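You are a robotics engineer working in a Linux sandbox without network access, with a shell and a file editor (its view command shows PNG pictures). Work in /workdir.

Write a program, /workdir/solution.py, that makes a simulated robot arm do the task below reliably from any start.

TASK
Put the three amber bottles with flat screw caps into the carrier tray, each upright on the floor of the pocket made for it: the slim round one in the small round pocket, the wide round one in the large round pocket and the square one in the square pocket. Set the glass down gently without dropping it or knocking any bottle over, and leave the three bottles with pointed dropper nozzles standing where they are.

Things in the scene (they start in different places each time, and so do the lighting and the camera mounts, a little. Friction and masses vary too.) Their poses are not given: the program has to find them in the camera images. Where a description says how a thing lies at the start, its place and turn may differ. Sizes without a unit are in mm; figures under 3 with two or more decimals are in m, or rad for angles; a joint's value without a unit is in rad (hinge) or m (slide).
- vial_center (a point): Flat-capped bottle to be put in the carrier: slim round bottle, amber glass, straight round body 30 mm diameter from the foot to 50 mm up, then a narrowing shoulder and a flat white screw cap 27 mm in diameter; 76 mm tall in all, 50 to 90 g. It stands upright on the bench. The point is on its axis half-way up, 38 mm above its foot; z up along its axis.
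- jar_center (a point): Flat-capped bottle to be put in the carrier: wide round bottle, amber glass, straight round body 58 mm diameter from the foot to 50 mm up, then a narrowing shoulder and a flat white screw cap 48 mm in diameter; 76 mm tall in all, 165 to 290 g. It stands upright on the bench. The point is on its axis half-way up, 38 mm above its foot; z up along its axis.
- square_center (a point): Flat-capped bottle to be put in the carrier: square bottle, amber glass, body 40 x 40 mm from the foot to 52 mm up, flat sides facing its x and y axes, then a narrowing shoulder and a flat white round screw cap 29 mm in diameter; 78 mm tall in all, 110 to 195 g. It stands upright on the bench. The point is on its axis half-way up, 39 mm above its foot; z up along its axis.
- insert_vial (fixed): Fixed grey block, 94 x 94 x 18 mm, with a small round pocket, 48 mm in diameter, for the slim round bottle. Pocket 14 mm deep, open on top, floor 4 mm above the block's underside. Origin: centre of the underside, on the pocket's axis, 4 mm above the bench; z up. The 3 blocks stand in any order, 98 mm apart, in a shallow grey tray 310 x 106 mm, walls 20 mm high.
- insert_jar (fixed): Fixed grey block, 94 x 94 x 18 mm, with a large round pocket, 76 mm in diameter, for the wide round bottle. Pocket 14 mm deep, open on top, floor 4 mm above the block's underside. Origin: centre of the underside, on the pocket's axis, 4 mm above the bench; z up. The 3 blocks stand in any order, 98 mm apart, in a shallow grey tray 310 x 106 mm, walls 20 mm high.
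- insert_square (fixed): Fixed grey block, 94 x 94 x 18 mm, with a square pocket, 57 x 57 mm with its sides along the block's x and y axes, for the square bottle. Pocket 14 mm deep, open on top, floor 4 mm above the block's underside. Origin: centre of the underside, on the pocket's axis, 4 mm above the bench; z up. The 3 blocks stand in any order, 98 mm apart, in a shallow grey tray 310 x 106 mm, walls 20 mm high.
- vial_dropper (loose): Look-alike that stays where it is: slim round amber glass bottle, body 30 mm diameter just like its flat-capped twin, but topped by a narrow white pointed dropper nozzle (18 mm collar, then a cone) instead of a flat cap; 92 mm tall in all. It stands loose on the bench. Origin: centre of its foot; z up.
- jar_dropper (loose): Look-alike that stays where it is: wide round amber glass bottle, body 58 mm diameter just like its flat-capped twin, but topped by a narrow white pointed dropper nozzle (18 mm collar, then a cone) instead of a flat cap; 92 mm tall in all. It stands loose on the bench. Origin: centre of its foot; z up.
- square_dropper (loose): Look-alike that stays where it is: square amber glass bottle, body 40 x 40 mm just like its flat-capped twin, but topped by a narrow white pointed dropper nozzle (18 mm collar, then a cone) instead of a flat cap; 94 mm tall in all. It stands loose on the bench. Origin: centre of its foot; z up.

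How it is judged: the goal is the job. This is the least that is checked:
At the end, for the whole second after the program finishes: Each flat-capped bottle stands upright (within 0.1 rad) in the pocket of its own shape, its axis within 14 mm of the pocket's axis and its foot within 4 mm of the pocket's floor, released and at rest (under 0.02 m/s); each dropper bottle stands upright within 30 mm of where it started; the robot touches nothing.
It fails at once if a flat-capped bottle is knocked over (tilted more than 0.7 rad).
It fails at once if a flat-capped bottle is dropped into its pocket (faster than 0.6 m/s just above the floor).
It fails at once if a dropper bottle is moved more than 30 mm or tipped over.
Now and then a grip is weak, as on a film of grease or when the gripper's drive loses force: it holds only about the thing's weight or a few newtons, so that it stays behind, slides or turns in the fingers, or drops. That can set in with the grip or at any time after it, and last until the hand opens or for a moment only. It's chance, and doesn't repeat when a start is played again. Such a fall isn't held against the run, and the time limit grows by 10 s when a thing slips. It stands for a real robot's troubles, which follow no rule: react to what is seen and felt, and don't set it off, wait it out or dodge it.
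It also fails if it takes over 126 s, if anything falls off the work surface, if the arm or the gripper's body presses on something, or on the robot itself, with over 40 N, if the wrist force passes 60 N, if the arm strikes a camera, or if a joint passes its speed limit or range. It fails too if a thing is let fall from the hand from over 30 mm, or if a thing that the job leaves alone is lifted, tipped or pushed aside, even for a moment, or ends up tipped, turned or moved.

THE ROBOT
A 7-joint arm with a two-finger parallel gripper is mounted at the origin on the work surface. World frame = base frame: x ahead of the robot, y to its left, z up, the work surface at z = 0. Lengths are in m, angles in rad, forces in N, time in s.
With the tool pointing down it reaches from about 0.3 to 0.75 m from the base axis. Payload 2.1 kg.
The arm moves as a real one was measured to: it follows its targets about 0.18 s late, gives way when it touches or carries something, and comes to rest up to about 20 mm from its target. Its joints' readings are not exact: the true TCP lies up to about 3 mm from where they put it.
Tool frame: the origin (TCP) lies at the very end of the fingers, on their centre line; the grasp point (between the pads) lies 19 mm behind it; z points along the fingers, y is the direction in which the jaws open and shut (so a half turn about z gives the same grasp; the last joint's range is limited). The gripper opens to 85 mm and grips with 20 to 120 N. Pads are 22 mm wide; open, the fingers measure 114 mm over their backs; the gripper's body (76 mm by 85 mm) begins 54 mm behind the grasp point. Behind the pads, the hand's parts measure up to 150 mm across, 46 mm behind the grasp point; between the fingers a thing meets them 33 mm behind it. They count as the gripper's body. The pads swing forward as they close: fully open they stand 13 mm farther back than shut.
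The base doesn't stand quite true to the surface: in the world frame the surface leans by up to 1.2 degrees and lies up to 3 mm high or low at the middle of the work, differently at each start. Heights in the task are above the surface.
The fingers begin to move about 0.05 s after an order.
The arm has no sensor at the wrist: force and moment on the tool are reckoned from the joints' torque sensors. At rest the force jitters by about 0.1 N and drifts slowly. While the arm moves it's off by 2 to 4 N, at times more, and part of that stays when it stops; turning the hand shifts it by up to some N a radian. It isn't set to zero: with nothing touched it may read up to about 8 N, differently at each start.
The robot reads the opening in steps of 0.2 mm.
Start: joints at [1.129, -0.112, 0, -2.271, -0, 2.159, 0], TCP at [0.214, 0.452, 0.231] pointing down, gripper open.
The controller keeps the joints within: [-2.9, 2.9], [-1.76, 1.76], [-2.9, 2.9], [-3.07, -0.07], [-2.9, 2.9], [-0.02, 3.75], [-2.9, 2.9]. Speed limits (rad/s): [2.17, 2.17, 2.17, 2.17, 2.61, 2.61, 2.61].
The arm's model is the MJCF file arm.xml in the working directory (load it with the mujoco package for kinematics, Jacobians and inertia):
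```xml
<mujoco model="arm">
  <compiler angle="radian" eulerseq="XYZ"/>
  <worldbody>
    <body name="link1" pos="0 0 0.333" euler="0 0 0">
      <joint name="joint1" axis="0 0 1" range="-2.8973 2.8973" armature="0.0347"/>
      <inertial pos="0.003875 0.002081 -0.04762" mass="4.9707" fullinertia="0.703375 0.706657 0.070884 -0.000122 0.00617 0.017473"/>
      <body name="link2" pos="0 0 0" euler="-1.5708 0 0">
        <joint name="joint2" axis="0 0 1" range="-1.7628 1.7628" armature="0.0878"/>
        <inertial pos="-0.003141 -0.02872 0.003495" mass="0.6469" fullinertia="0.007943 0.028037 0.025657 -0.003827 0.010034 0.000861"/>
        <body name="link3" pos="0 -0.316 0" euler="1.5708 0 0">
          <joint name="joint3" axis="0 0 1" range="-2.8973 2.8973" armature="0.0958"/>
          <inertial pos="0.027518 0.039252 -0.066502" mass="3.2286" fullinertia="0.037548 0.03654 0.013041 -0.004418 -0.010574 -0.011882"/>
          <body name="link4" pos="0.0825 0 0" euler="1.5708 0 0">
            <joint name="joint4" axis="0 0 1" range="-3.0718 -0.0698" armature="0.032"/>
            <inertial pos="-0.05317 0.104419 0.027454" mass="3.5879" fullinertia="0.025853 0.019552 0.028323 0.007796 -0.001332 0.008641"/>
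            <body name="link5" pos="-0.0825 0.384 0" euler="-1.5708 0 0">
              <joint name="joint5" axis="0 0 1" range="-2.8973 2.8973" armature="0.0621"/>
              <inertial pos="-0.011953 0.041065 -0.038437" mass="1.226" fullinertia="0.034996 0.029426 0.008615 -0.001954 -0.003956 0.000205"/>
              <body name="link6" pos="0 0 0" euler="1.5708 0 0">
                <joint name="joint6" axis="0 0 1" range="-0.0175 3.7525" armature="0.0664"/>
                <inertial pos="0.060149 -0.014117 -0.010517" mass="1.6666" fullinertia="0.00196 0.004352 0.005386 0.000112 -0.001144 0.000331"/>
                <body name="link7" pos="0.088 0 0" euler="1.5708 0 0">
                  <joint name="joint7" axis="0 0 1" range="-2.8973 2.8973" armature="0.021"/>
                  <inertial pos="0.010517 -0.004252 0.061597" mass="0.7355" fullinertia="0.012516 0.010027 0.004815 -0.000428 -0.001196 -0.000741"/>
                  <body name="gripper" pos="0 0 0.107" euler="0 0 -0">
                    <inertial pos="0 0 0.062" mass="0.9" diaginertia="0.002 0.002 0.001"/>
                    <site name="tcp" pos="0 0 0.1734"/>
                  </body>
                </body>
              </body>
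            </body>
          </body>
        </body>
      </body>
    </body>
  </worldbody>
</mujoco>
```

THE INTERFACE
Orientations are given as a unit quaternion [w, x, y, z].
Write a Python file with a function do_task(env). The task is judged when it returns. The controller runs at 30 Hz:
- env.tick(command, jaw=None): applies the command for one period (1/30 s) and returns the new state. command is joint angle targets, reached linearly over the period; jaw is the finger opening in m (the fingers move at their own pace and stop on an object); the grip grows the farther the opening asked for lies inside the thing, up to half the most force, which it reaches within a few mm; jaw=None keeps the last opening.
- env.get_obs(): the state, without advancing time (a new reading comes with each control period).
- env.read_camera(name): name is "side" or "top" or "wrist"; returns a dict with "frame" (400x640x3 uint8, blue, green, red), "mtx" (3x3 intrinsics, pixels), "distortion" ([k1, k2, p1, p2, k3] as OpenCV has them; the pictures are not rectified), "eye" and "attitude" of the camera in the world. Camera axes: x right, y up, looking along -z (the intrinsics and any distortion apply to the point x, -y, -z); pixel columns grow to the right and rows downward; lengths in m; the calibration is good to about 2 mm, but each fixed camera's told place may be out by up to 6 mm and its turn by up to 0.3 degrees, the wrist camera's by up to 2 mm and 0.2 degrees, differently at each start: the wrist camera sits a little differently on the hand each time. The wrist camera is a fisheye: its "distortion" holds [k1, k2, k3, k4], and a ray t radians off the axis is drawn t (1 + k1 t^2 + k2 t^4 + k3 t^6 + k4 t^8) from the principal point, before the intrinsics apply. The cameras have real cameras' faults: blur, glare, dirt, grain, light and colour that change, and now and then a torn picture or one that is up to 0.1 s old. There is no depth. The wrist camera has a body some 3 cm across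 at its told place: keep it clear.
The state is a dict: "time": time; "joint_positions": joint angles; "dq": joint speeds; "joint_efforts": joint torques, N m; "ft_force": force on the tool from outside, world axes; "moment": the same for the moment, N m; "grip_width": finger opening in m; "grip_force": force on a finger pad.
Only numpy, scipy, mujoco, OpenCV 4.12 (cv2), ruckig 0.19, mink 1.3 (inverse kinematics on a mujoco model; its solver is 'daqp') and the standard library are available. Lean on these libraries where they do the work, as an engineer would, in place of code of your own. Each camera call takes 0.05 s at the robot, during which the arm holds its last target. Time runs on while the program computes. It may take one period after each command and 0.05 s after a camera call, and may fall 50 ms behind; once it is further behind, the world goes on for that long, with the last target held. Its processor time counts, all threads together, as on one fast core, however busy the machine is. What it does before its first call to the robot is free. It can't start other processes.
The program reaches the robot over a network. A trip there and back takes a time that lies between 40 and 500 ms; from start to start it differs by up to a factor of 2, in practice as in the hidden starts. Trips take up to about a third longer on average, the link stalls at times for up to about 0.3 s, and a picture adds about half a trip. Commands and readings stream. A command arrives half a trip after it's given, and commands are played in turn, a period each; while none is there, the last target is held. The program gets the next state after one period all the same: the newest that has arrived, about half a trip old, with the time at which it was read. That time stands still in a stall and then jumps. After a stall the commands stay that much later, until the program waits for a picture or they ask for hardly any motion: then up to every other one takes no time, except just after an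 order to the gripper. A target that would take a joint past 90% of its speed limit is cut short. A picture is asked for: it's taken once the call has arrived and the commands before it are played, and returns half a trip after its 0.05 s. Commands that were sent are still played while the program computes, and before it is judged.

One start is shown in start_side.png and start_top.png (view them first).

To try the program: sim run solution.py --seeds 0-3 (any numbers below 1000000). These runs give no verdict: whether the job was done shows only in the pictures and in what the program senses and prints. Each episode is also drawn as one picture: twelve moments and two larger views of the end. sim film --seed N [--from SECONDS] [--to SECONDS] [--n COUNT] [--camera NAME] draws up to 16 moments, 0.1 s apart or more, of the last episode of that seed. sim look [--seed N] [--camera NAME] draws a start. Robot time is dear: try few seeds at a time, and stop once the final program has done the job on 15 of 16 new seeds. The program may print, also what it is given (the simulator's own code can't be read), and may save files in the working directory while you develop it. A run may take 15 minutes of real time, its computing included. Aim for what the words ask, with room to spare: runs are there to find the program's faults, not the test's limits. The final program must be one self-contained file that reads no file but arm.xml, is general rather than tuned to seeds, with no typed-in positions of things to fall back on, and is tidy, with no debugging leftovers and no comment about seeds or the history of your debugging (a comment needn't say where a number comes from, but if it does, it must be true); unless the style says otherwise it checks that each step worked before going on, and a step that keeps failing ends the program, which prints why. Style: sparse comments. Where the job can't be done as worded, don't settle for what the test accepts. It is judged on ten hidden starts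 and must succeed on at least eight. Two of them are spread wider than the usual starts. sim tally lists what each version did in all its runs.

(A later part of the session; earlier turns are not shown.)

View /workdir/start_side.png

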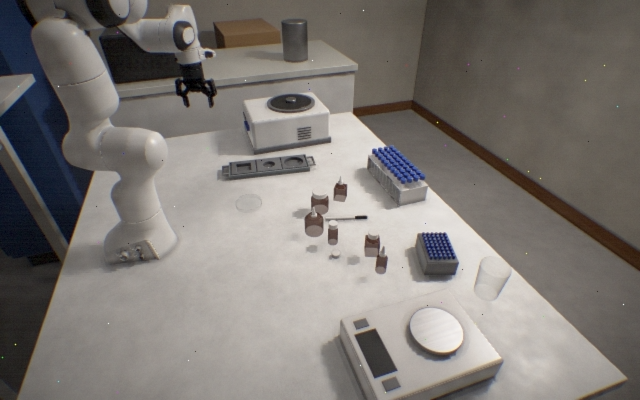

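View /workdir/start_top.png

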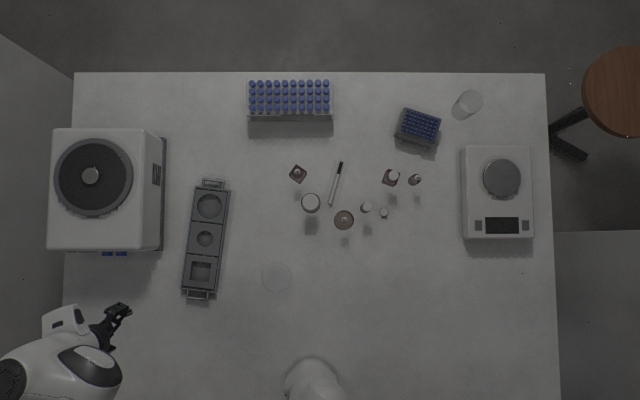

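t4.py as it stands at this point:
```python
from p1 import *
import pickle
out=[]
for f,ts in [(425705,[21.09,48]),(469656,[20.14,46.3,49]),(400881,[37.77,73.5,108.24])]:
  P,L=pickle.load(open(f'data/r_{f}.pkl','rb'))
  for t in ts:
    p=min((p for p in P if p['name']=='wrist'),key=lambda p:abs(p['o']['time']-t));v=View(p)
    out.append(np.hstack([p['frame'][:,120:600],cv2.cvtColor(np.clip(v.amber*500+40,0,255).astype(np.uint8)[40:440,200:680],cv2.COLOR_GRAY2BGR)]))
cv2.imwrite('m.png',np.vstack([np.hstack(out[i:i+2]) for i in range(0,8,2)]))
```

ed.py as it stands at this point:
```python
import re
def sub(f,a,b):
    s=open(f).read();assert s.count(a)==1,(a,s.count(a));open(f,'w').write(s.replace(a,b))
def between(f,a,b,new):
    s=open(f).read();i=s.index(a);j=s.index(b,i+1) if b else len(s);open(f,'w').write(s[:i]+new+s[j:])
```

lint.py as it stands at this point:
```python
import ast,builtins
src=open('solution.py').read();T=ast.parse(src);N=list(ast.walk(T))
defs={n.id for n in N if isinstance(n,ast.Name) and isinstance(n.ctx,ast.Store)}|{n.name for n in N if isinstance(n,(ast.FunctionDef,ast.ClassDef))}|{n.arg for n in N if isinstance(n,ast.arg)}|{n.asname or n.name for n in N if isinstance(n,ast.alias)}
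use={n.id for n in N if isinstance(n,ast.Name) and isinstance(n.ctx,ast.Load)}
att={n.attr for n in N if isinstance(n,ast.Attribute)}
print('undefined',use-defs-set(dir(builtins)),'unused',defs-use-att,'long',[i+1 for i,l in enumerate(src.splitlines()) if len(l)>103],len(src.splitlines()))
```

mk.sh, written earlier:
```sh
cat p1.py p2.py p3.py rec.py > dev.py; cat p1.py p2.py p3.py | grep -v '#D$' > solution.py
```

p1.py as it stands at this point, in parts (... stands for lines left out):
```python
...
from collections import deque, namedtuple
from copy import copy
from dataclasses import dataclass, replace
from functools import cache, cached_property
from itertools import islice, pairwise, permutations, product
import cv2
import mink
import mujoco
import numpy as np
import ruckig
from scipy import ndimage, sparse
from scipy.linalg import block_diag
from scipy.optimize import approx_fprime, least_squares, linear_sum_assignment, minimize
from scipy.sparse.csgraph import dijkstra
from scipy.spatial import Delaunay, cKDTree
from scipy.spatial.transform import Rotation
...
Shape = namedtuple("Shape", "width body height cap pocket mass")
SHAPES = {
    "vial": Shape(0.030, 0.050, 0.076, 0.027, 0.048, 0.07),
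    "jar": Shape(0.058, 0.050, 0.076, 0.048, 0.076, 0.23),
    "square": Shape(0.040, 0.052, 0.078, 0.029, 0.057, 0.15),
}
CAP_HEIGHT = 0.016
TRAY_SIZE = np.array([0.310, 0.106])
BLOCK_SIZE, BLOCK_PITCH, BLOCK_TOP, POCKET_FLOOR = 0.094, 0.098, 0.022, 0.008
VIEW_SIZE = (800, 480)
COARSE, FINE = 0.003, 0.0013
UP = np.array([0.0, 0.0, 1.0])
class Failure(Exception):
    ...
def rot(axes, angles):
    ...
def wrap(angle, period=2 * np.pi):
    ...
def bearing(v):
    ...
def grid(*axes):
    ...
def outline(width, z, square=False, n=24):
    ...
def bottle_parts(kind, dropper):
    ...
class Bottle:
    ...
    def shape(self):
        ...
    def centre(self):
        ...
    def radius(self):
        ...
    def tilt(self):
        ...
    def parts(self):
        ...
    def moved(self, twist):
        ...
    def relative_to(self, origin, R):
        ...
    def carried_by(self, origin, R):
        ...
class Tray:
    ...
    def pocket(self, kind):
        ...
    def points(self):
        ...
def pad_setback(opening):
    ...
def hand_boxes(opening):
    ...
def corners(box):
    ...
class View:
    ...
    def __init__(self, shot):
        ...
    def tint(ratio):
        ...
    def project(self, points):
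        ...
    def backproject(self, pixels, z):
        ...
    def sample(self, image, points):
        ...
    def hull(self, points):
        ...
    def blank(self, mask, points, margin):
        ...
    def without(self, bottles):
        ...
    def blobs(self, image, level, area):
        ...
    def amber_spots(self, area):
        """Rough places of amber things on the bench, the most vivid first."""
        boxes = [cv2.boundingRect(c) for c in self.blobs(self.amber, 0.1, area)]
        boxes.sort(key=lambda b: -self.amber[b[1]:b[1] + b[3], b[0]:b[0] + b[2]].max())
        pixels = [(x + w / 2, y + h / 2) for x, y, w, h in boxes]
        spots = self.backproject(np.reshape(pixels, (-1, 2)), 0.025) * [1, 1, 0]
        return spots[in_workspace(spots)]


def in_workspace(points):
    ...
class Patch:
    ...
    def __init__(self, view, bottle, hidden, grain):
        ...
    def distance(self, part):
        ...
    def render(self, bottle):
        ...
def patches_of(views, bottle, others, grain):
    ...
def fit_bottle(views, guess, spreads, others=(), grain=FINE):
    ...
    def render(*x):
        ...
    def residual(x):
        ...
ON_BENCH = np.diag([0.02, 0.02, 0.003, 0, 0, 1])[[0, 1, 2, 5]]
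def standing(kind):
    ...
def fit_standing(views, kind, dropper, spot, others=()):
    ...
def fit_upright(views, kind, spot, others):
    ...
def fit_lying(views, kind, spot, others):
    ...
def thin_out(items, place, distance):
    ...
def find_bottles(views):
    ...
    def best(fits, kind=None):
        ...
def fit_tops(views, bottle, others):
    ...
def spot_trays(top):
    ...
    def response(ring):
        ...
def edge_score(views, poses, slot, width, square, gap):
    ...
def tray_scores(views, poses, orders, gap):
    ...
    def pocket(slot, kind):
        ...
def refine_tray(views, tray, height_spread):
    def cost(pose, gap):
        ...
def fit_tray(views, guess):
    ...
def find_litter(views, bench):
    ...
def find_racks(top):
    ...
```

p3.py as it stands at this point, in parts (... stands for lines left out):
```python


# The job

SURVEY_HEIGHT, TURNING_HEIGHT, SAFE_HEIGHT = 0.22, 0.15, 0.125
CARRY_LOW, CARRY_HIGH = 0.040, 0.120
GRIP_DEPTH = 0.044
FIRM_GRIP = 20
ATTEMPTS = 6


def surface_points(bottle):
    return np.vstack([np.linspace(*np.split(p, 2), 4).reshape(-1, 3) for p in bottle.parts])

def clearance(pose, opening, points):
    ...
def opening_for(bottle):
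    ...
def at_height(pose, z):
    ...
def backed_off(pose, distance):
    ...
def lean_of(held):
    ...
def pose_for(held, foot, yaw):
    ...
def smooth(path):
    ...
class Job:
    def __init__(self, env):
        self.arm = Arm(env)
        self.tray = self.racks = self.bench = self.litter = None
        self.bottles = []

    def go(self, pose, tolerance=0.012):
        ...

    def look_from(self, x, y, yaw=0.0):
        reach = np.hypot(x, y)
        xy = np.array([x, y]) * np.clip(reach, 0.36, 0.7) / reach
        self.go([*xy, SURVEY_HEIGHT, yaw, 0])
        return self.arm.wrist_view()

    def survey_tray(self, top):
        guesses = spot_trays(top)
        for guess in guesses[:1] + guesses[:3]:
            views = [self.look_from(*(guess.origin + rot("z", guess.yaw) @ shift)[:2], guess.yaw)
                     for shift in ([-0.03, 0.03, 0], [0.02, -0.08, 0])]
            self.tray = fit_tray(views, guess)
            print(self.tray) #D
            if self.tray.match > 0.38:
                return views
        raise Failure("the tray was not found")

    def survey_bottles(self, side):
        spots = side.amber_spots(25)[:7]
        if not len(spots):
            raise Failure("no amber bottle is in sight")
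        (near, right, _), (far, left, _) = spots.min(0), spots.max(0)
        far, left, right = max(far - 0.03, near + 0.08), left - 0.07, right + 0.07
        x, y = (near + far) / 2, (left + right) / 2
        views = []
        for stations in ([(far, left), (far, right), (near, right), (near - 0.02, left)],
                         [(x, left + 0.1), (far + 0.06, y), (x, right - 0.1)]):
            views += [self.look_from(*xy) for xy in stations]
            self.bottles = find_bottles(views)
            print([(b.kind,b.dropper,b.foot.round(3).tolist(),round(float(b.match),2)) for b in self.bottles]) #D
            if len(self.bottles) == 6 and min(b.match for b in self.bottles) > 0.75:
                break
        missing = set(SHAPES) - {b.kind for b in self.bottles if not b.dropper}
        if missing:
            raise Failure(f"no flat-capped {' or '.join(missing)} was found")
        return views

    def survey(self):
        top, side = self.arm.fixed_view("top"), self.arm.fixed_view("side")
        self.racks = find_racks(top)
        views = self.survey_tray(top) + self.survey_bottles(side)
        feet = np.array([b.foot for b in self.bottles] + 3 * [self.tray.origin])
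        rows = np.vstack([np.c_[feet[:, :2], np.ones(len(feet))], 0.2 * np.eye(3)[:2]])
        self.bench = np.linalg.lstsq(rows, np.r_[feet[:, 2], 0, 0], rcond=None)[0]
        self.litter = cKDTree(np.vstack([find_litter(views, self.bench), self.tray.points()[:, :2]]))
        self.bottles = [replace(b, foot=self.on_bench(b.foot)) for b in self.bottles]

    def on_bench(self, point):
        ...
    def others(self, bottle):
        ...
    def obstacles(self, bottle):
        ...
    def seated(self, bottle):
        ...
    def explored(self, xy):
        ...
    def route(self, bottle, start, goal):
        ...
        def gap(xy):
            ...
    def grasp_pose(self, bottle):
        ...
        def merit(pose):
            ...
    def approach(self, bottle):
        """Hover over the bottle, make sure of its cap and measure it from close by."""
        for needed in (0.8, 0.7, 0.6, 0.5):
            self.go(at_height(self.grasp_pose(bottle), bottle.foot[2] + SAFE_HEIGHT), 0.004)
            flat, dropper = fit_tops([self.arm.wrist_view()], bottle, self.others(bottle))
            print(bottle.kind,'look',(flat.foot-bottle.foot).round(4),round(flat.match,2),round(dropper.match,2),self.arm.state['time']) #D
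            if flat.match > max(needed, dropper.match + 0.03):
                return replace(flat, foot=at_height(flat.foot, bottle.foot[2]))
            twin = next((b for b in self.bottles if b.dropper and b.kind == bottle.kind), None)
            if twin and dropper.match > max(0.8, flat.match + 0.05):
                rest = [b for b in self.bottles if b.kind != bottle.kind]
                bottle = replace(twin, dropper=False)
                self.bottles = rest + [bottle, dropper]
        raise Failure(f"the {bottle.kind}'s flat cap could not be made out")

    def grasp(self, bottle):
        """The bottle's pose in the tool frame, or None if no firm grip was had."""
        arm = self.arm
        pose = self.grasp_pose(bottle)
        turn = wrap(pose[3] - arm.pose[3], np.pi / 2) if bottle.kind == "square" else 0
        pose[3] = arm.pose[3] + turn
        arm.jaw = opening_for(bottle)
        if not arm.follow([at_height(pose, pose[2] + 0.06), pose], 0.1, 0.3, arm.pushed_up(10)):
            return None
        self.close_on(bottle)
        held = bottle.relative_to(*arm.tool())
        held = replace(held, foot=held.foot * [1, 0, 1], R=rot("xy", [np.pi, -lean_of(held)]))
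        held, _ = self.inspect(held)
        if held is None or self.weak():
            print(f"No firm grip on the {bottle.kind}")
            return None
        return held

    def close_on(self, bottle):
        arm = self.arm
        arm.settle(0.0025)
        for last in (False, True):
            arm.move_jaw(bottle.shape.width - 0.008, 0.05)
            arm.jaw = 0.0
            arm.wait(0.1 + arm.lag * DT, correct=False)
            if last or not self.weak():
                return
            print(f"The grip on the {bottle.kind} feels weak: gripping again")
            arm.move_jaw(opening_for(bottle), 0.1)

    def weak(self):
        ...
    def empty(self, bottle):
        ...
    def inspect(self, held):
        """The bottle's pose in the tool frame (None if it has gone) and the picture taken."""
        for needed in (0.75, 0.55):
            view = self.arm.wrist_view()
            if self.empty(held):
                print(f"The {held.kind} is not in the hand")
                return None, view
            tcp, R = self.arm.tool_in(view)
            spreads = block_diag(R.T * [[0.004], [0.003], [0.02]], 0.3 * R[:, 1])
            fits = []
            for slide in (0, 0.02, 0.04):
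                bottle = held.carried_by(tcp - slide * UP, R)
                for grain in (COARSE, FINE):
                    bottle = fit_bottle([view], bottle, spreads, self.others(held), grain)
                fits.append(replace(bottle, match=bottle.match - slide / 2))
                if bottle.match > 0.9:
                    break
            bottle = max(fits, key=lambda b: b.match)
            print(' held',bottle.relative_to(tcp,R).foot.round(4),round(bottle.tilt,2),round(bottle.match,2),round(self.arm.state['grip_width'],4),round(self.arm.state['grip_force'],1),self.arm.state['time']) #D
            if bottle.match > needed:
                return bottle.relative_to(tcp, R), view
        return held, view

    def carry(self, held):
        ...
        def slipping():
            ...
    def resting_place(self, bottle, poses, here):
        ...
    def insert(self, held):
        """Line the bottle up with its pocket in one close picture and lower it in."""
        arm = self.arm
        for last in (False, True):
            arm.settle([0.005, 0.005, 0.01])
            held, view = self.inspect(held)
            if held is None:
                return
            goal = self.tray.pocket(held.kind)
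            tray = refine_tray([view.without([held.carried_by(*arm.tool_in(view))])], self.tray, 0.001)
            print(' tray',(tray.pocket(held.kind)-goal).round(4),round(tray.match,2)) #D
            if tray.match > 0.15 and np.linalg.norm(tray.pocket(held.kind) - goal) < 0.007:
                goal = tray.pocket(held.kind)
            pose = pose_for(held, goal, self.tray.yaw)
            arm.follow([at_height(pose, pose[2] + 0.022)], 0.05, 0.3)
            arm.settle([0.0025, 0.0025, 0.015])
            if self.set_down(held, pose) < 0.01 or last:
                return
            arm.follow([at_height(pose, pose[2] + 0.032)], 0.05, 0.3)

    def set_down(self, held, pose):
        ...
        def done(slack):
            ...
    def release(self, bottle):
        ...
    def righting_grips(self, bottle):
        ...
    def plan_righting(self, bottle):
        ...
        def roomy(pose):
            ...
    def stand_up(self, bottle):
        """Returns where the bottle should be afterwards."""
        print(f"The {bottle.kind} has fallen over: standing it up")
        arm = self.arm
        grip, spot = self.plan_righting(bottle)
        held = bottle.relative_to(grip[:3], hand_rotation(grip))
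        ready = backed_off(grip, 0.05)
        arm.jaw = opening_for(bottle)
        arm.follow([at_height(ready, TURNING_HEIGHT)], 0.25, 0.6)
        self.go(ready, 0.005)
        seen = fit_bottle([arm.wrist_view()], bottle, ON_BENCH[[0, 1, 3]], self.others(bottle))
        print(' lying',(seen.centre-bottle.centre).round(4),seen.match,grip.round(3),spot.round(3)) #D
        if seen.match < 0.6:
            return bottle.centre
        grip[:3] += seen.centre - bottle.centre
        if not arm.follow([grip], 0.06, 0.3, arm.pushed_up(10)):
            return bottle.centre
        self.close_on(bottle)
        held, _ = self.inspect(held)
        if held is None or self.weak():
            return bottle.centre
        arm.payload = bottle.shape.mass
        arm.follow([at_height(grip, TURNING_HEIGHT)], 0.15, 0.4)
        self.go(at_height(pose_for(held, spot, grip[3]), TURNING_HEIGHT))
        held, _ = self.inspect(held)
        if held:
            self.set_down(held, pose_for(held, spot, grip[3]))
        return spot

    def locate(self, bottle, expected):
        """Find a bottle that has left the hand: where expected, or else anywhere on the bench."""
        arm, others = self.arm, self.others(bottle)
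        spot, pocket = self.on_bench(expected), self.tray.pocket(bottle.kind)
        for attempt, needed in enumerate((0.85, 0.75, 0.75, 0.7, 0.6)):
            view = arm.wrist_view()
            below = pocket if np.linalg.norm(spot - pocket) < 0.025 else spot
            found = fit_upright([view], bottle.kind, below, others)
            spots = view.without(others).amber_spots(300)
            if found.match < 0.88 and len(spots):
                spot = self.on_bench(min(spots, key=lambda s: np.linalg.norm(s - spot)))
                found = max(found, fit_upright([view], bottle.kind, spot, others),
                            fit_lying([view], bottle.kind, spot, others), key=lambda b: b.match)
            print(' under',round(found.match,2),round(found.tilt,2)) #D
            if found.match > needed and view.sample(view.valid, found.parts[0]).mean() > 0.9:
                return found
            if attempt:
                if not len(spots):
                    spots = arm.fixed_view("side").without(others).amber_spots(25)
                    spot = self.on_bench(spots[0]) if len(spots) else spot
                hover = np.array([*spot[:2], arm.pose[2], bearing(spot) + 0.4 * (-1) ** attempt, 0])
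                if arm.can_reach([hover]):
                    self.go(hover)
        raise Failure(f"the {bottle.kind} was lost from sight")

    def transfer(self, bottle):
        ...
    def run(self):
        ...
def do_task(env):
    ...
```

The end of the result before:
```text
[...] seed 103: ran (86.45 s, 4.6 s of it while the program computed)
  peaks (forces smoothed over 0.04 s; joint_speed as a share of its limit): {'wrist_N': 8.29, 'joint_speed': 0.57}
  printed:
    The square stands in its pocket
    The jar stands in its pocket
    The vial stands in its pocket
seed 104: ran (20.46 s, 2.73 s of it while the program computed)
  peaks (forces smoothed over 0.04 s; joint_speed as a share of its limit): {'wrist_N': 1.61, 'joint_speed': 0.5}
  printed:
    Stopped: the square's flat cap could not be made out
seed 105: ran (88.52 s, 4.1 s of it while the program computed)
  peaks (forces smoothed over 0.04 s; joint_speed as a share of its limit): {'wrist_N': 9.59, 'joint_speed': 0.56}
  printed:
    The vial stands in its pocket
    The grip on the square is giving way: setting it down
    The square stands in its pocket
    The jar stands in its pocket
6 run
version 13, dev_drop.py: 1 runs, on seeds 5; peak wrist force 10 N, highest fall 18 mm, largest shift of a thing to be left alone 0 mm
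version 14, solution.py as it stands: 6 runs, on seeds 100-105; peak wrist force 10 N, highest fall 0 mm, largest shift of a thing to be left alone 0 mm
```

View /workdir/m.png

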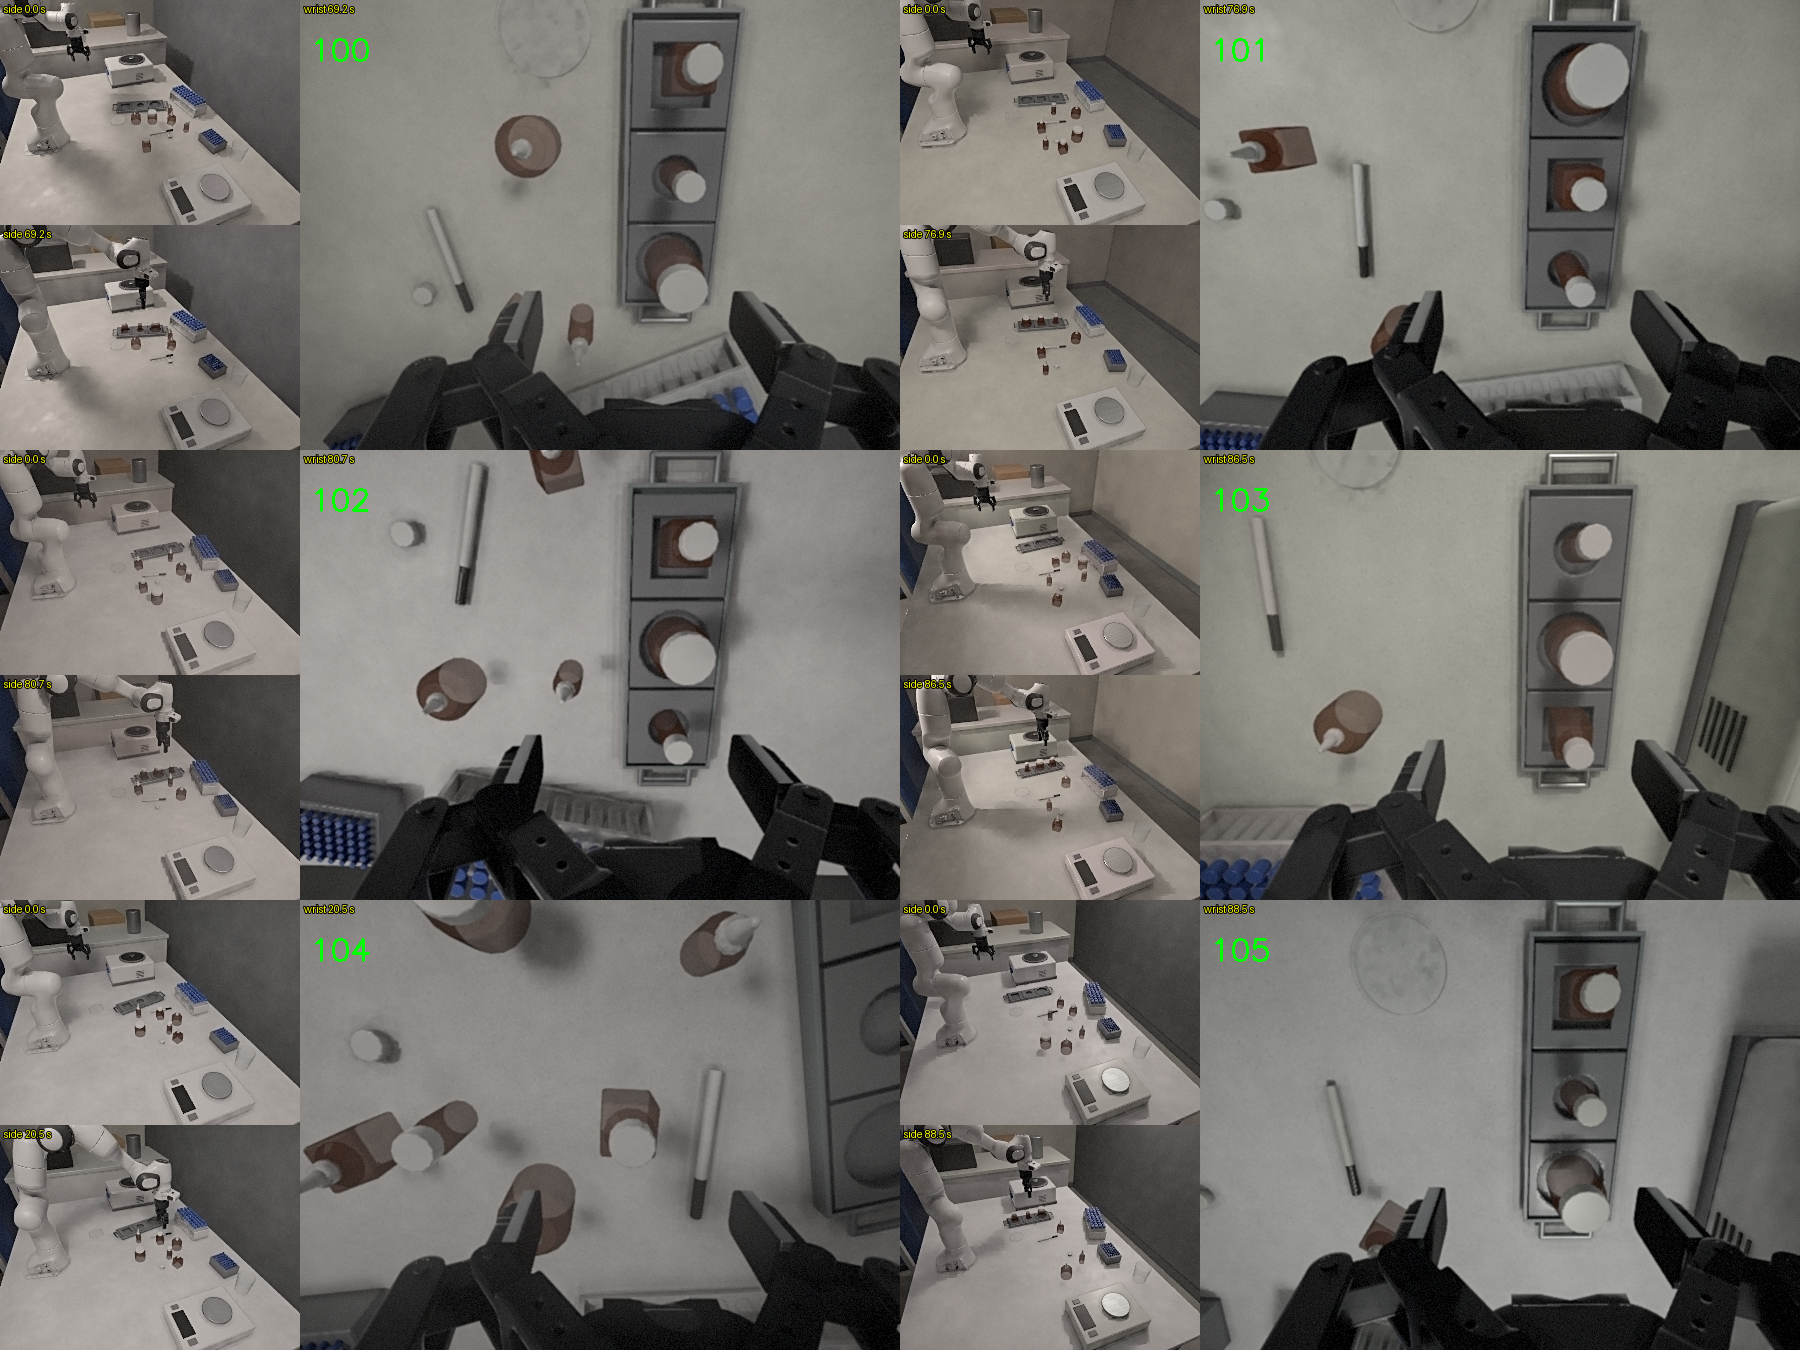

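```bash
cd /workdir; sim run dev.py --seeds 104; cat > t4.py <<'E'
from p1 import *
import pickle,glob,os
P,L=pickle.load(open(max(glob.glob('data/r_*'),key=os.path.getmtime),'rb'))
out=[]
for p in [p for p in P if p['name']=='wrist'][5:9]:
    v=View(p);out.append(np.hstack([p['frame'],cv2.cvtColor(np.clip(v.amber*800+40,0,255).astype(np.uint8)[40:440,80:720],cv2.COLOR_GRAY2BGR)]))
cv2.imwrite('m.png',np.vstack(out))
np.set_printoptions(linewidth=200);print((v.amber[190:280:5,395:480:4]*100).round().astype(int))
E
python t4.py
```

View /workdir/m.png

```text
seed 104: ran (20.97 s, 2.99 s of it while the program computed)
  peaks (forces smoothed over 0.04 s; joint_speed as a share of its limit): {'wrist_N': 1.63, 'joint_speed': 0.5}
  printed:
    Tray(origin=array([ 0.52223067,  0.1532942 , -0.00151501]), yaw=np.float64(0.20447964309516692), order=('square', 'vial', 'jar'), match=np.float64(0.7370198539027163))
    [('vial', False, [0.586, -0.175, -0.005], 0.93), ('vial', True, [0.471, 0.019, -0.001], 0.95), ('jar', False, [0.437, -0.126, -0.002], 0.95), ('jar', True, [0.66, -0.114, -0.006], 0.9), ('square', False, [0.588, -0.039, -0.005], 0.9), ('square', True, [0.599, -0.245, -0.005], 0.82)]
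    square look [ 0.0016  0.0027 -0.0025] 0.37 0.26 18.0667
    square look [ 0.0016  0.0027 -0.0024] 0.38 0.27 18.5667
    square look [ 0.0016  0.0027 -0.0024] 0.37 0.26 19.075
    square look [ 0.0017  0.0027 -0.0027] 0.38 0.27 19.525
    Stopped: the square's flat cap could not be made out
    data/r_460006.pkl
seed 104 drawn, picture: /workdir/pics/film_33_104.png
1 run
[[ 0  0  0  0  0  0  0  0  0 -1 -1  0  0 -1 -1  0 -1  0  0  0  0  0]
 [ 0  0  3  5  5  4  2  2  2  1  1  1  1  1  1  2  1  0 -1  0 -1  0]
 [ 0  0  6  5  5  3  2  1  2  1  1  1  1  1  2  1  2  2 -1 -1  0  0]
 [ 0  0  8  6  5  3  2  1  2  1  1  1  1  1  1  2  2  2  0 -1  0  0]
 [ 1  0  8  7  5  4  2  2  2  2  1  1  1  1  1  1  1  1  2  0 -1  0]
 [ 0  0  8  8  7  5  4  4  3  4  2  2  2  2  1  1  2  2  3  3  0  0]
 [ 0  1  9  9  7  6  6  4  3  2  2  1  1  0  1  1  2  3  3  4  0 -1]
 [ 0  0 10  8  8  7  7  6  4  4  3  2  1  1  1  2  2  2  3  4  1 -1]
 [-1  1  9  9 12 12  9  7  4  3  2  1  1  1  1  2  2  1  4  4  0  0]
 [ 0  2 10 12 16 14  9  3  1  1  0  0 -1  0  0  1  2  3  3  4  0  0]
 [ 0  2 11 21 21 14  2  1  1  0  0  0  0  0  0  0  0  3  4  5  0  0]
 [ 0  2 16 24 20  2  1  0  0  0  0  0  0  0  0  0  0  2  7  5  0  0]
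 [ 0  3 24 33 17  1  0  0  0  0  0 -1  0  0  0  0  0  0  5  6  0  0]
 [ 0  4 25 36  7  0  0  0  0  0  0  0  0  0  0  0  0  0  2  5  0  0]
 [ 0  3 24 33  4  0 -1  0  1  0  0  0  0  0  0  0  0  0  1  2  0  0]
 [ 0  4 24 24  4  0  0  0 -1 -1  0  0 -1 -1 -1  0  0  0  1  2  0  0]
 [ 0  5 25 26 10  0  0  0  0  1  0  0  0  0  0  0  0  0  1  1  0  0]
 [ 0  2 23 23 23  2  0  0  0  0  1  0  0  0  0  0  0  0  3  0  0  0]]
```

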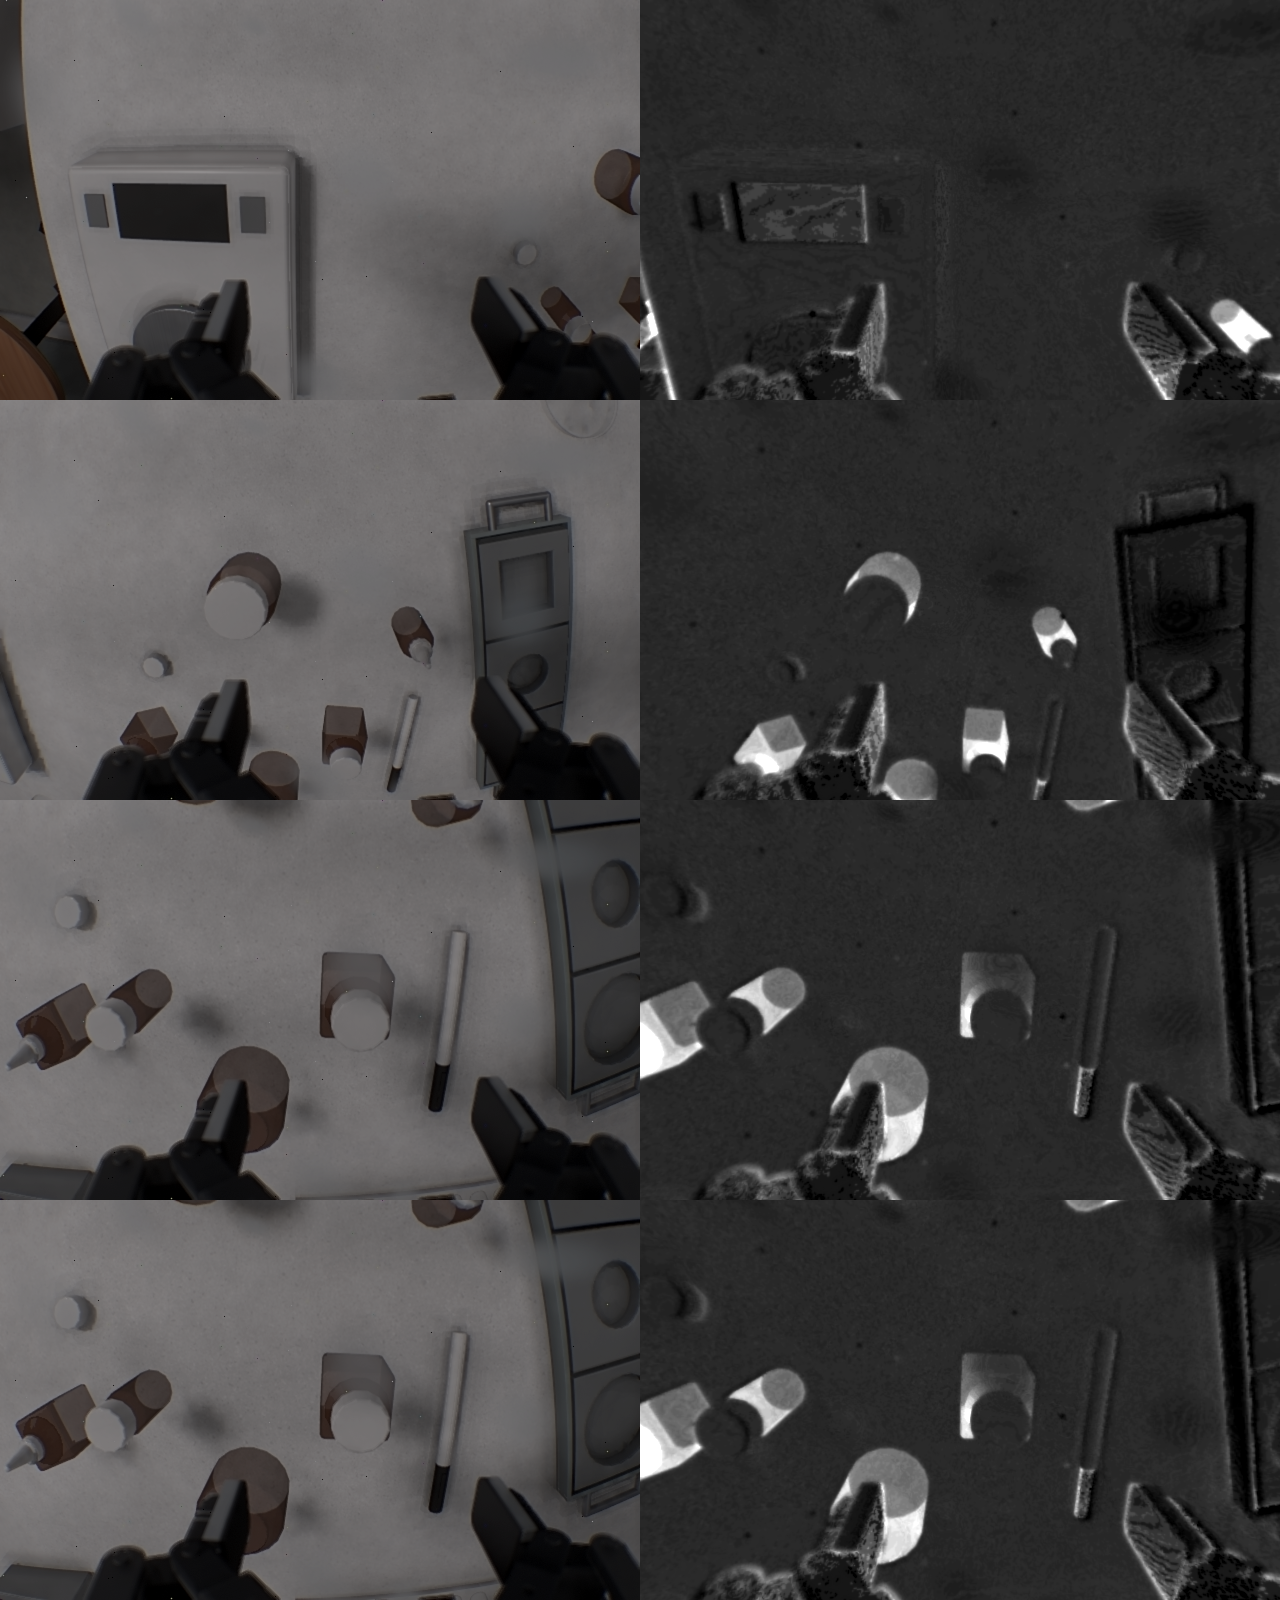

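```bash
cd /workdir; cat > t6.py <<'E'
from p1 import *
import pickle,glob
for f in sorted(glob.glob('data/[rs]_*')):
  P,L=pickle.load(open(f,'rb'));S=[p for p in P if p['name']=='side'][:3]
  v=View({**S[0],'frame':np.median([s['frame'] for s in S],0).astype(np.uint8)});A=cv2.erode(v.amber,np.ones((4,4)));o=[]
  for c in v.blobs(v.amber,.1,25):
    x,y,w,h=cv2.boundingRect(c);p=v.backproject([[x+w/2,y+h/2]],.025)[0]
    if in_workspace(p):o.append((round(float(A[y:y+h,x:x+w].max()),2),round(float(v.amber[y:y+h,x:x+w].max()),2),*p[:2].round(2).tolist()))
  print(f[5:13],sorted(o)[::-1])
E
python t6.py
```

```text
r_194949 [(0.24, 0.32, 0.66, 0.05), (0.24, 0.28, 0.73, -0.38), (0.22, 0.3, 0.58, -0.07), (0.19, 0.21, 0.65, -0.13), (0.19, 0.21, 0.59, -0.27), (0.18, 0.23, 0.47, -0.09)]
r_194951 [(0.4, 0.45, 0.58, -0.25), (0.39, 0.5, 0.64, -0.12), (0.37, 0.45, 0.45, -0.27), (0.34, 0.38, 0.47, 0.04), (0.31, 0.34, 0.59, -0.0), (0.27, 0.38, 0.51, -0.11), (0.22, 0.29, 0.78, -0.31), (0.21, 0.25, 0.47, -0.54), (0.14, 0.32, 0.45, -0.22)]
r_194956 [(0.35, 0.45, 0.44, -0.32), (0.34, 0.43, 0.56, -0.37), (0.3, 0.31, 0.53, -0.23), (0.29, 0.3, 0.58, 0.01), (0.27, 0.3, 0.42, -0.02), (0.25, 0.3, 0.5, -0.01)]
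r_400881 [(0.25, 0.32, 0.37, -0.28), (0.21, 0.24, 0.44, -0.13), (0.2, 0.24, 0.59, -0.13), (0.19, 0.2, 0.48, 0.08), (0.17, 0.18, 0.57, -0.29), (0.16, 0.17, 0.61, 0.0)]
r_425705 [(0.3, 0.35, 0.57, -0.29), (0.19, 0.2, 0.47, -0.28), (0.18, 0.25, 0.6, 0.0), (0.17, 0.2, 0.57, -0.17), (0.17, 0.19, 0.63, -0.12), (0.15, 0.17, 0.51, 0.08)]
r_433225 [(0.24, 0.32, 0.66, 0.05), (0.24, 0.28, 0.73, -0.38), (0.22, 0.3, 0.58, -0.07), (0.19, 0.21, 0.65, -0.13), (0.19, 0.21, 0.59, -0.27), (0.18, 0.23, 0.47, -0.09)]
r_435423 [(0.36, 0.42, 0.45, 0.05), (0.34, 0.43, 0.43, -0.32), (0.33, 0.36, 0.5, -0.13), (0.32, 0.35, 0.6, -0.13), (0.3, 0.33, 0.66, -0.07), (0.24, 0.35, 0.65, -0.3)]
r_460006 [(0.29, 0.37, 0.59, -0.24), (0.29, 0.34, 0.58, -0.03), (0.26, 0.29, 0.58, -0.17), (0.26, 0.27, 0.65, -0.1), (0.25, 0.27, 0.46, 0.03), (0.22, 0.3, 0.43, -0.12), (0.1, 0.22, 0.47, -0.5)]
r_469656 [(0.43, 0.5, 0.59, -0.27), (0.37, 0.38, 0.42, -0.29), (0.35, 0.44, 0.47, -0.13), (0.32, 0.36, 0.67, -0.02), (0.32, 0.33, 0.59, 0.05), (0.31, 0.35, 0.56, -0.09), (0.21, 0.28, 0.48, -0.54)]
s_415594 [(0.29, 0.38, 0.51, 0.08), (0.29, 0.35, 0.6, -0.22), (0.23, 0.33, 0.48, -0.23), (0.2, 0.23, 0.5, -0.1), (0.2, 0.22, 0.59, -0.11)]
s_422449 [(0.36, 0.44, 0.44, -0.32), (0.34, 0.43, 0.56, -0.37), (0.3, 0.32, 0.53, -0.23), (0.3, 0.3, 0.58, 0.01), (0.27, 0.3, 0.42, -0.02), (0.26, 0.3, 0.5, -0.01)]
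s_425705 [(0.29, 0.36, 0.57, -0.29), (0.19, 0.25, 0.6, -0.0), (0.18, 0.2, 0.47, -0.28), (0.17, 0.19, 0.63, -0.12), (0.16, 0.2, 0.57, -0.17), (0.16, 0.17, 0.51, 0.08)]
s_430694 [(0.4, 0.42, 0.58, -0.25), (0.38, 0.48, 0.45, -0.26), (0.38, 0.43, 0.64, -0.12), (0.33, 0.36, 0.59, -0.0), (0.33, 0.35, 0.48, 0.04), (0.3, 0.36, 0.51, -0.11), (0.22, 0.24, 0.47, -0.54), (0.21, 0.26, 0.78, -0.31)]
s_433225 [(0.24, 0.32, 0.66, 0.05), (0.23, 0.29, 0.73, -0.38), (0.22, 0.31, 0.58, -0.07), (0.2, 0.22, 0.59, -0.27), (0.19, 0.22, 0.47, -0.09), (0.19, 0.21, 0.65, -0.13)]
s_435423 [(0.36, 0.44, 0.45, 0.05), (0.33, 0.42, 0.43, -0.32), (0.32, 0.35, 0.6, -0.13), (0.32, 0.35, 0.5, -0.13), (0.3, 0.32, 0.66, -0.07), (0.25, 0.35, 0.65, -0.3)]
```

```bash
cd /workdir; python - <<'E'
from ed import *
sub('p1.py','''        boxes.sort(key=lambda b: -self.amber[b''','''        solid = cv2.erode(self.amber, np.ones((4, 4)))
        boxes.sort(key=lambda b: -solid[b''')
f='p3.py'
between(f,'    def survey_bottles','            views += [self.look_from(*xy)','''    def survey_bottles(self, overviews):
        spots = thin_out(np.vstack([v.amber_spots(25) for v in overviews]), np.array, 0.04)[:6]
        if not spots:
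            raise Failure("no amber bottle is in sight")
        (near, right, _), (far, left, _) = np.min(spots, 0), np.max(spots, 0)
        far = max(far - 0.03, near + 0.08)
        x, y = (near + far) / 2, (left + right) / 2
        side = np.clip(left - y - 0.07, 0.08, 0.16)
        views = []
        for stations in ([(far, y + side), (far, y - side), (near, y - side), (near - 0.02, y + side)],
                         [(x, y + side + 0.1), (far + 0.06, y), (x, y - side - 0.1)]):
''')
sub(f,'        views = self.survey_tray(top) + self.survey_bottles(side)\n','''        views = self.survey_tray(top)
        views += self.survey_bottles([side, top, views[-1]])
''')
sub(f,'FIRM_GRIP = ','VANTAGES = ((0, 0), (0, 0.055), (0.045, 0.1))\nFIRM_GRIP = ')
sub(f,'''        self.bottles = []
''','''        self.bottles = []
        self.vantages = deque(VANTAGES)
''')
sub(f,'    def survey_tray','''    def hover(self, pose, tolerance=0.012):
        """Go to the present vantage on the pose; another vantage avoids dirt on the lens."""
        forward, across, _ = hand_rotation(pose).T
        inward = np.mean([b.foot for b in self.bottles], 0) - pose[:3]
        ahead, aside = self.vantages[0]
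        pose = np.r_[pose[:3] + ahead * forward + np.copysign(aside, inward @ across) * across, pose[3:]]
        reach = np.hypot(*pose[:2])
        pose[:2] *= np.clip(reach, 0.28, 0.77) / reach
        if np.linalg.norm(pose - self.arm.pose) > 0.008:
            self.go(pose, tolerance)

    def survey_tray''')
between(f,'        for needed in (0.8, 0.7, 0.6, 0.5)','            flat, dropper =','''        for needed in (0.82, 0.78, 0.7, 0.6, 0.5):
            self.hover(at_height(self.grasp_pose(bottle), bottle.foot[2] + SAFE_HEIGHT), 0.004)
''')
sub(f,'''                self.bottles = rest + [bottle, dropper]
''','''                self.bottles = rest + [bottle, dropper]
            else:
                self.vantages.rotate(-1)
''')
sub(f,'''        arm.jaw = opening_for(bottle)
        if not arm.follow([at_height(pose, pose[2] + 0.06)''','''        arm.jaw = opening_for(bottle)
        if np.linalg.norm((pose - arm.pose)[:2]) > 0.01:
            self.go(at_height(pose, arm.pose[2]), 0.005)
        if not arm.follow([at_height(pose, pose[2] + 0.06)''')
sub(f,'''        for needed in (0.75, 0.55):
            view''','''        for last in (False, True):
            view''')
sub(f,'''            if bottle.match > needed:
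''','''            off_body = self.arm.state["grip_width"] < held.shape.width - 0.0036
            if bottle.match > (0.55 if last and off_body else 0.8):
''')
between(f,'        for attempt, needed in enumerate','            below =','''        for attempt, needed in enumerate((0.8, 0.75, 0.75, 0.7, 0.6, 0.6)):
            view = arm.wrist_view()
''')
between(f,'            if attempt:\n','        raise Failure(f"the {bottle.kind} was lost','''            if attempt and not len(spots):
                spots = arm.fixed_view("side").without(others).amber_spots(25)
                spot = self.on_bench(spots[0]) if len(spots) else spot
            if attempt or self.vantages[0] == VANTAGES[0]:
                self.vantages.rotate(-1)
            self.hover(np.array([*spot[:2], arm.pose[2], self.tray.yaw, 0]))
''')
sub(f,'''            if found.match < 0.88 and len(spots):
                spot = self.on_bench(min(spots, key=lambda s: np.linalg.norm(s - spot)))
                found = max(found, fit_upright([view], bottle.kind, spot, others),
                            fit_lying([view], bottle.kind, spot, others), key=lambda b: b.match)
''','''            if found.match < 0.88 and len(spots):
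                blob = self.on_bench(min(spots, key=lambda s: np.linalg.norm(s - spot)))
                found = max(found, fit_upright([view], bottle.kind, blob, others),
                            fit_lying([view], bottle.kind, blob, others), key=lambda b: b.match)
''')
sub(f,'''            if attempt and not len(spots):
''','''            if found.match > 0.3:
                spot = self.on_bench(found.centre)
            elif attempt:
''')
sub(f,'''        inward = np.mean([b.foot for b in self.bottles], 0) - pose[:3]
        ahead, aside = self.vantages[0]
        pose = np.r_[pose[:3] + ahead * forward + np.copysign(aside, inward @ across) * across, pose[3:]]
''','''        ahead, aside = self.vantages[0]
        aside = np.copysign(aside, (self.middle - pose[:3]) @ across)
        pose = np.r_[pose[:3] + ahead * forward + aside * across, pose[3:]]
''')
sub(f,'self.litter = None','self.litter = self.middle = None')
sub(f,'''for b in self.bottles]

    def on_bench''','''for b in self.bottles]
        self.middle = np.mean([b.foot for b in self.bottles], 0)

    def on_bench''')
E
sh mk.sh; python lint.py; sim run dev.py --seeds 104 | cut -c1-250
```

```text
undefined {'why'} unused {'_', '__init__', 'do_task'} long [] 1121
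seed 104: ran (80.14 s, 3.77 s of it while the program computed)
  peaks (forces smoothed over 0.04 s; joint_speed as a share of its limit): {'wrist_N': 7.32, 'joint_speed': 0.55}
  printed:
    Tray(origin=array([ 0.52222426,  0.15327124, -0.00146494]), yaw=np.float64(0.20436808335245787), order=('square', 'vial', 'jar'), match=np.float64(0.7362683457632999))
    [('vial', False, [0.582, -0.176, -0.004], 0.91), ('vial', True, [0.473, 0.021, -0.001], 0.8), ('jar', False, [0.433, -0.127, -0.002], 0.91), ('jar', True, [0.658, -0.113, -0.006], 0.92), ('square', False, [0.586, -0.038, -0.003], 0.9), ('square',
    square look [ 0.0009  0.0017 -0.0027] 0.42 0.3 16.3833
    square look [ 0.0001  0.0027 -0.0017] 0.96 0.8 17.6167
     held [0.0016 0.0013 0.0355] 0.0 0.98 0.0387 62.2 21.7417
     route 0.049 266
     held [0.0017 0.0014 0.035 ] 0.01 0.98 0.0387 62.0 23.0167
     held [0.0013 0.0019 0.0328] 0.02 0.98 0.0387 62.0 26.05
     tray [-0.0012  0.0006  0.    ] 0.21
     down [0.002  0.0017 0.009 ] 0.0029 True 29.8
     under 0.54 0.12
     under 0.97 0.02
     LOCATED [ 0.0005  0.0036 -0.0031] 0.021 0.97 34.1333
    The square stands in its pocket
    jar look [ 0.0018  0.0031 -0.0012] 0.94 0.47 36.2
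     held [0.0011 0.0019 0.0302] 0.04 0.91 0.0556 62.8 40.25
     route 0.049 382
     held [0.0009 0.002  0.0299] 0.04 0.92 0.0556 63.9 41.525
     held [0.0006 0.0024 0.0286] 0.05 0.91 0.0556 63.9 45.4
     tray [-0.0017  0.003   0.    ] 0.43
     down [0.003  0.001  0.0122] 0.0042 False 48.9167
     under 0.53 0.08
     under 0.9 0.04
     LOCATED [ 0.0007  0.0065 -0.0019] 0.04 0.9 53.8667
    The jar stands in its pocket
    vial look [-0.001   0.0019 -0.0004] 0.96 0.78 57.0
    The grip on the vial feels weak: gripping again
     held [-0.0001  0.0016  0.0344] 0.0 0.98 0.0278 60.2 62.8667
     route 0.033 364
     held [-0.0002  0.0017  0.034 ] 0.0 0.98 0.0278 60.2 64.1583
     held [-0.0002  0.0018  0.0338] 0.01 0.98 0.0278 60.2 69.375
     tray [-0.001   0.0022 -0.0002] 0.39
     down [0.0018 0.002  0.0121] -0.0007 True 72.95
     under 0.54 0.11
     under 0.96 0.02
     LOCATED [-0.0004  0.0038 -0.001 ] 0.018 0.96 77.5583
    The vial stands in its pocket
    data/r_460006.pkl
seed 104 drawn, picture: /workdir/pics/film_34_104.png
1 run
```

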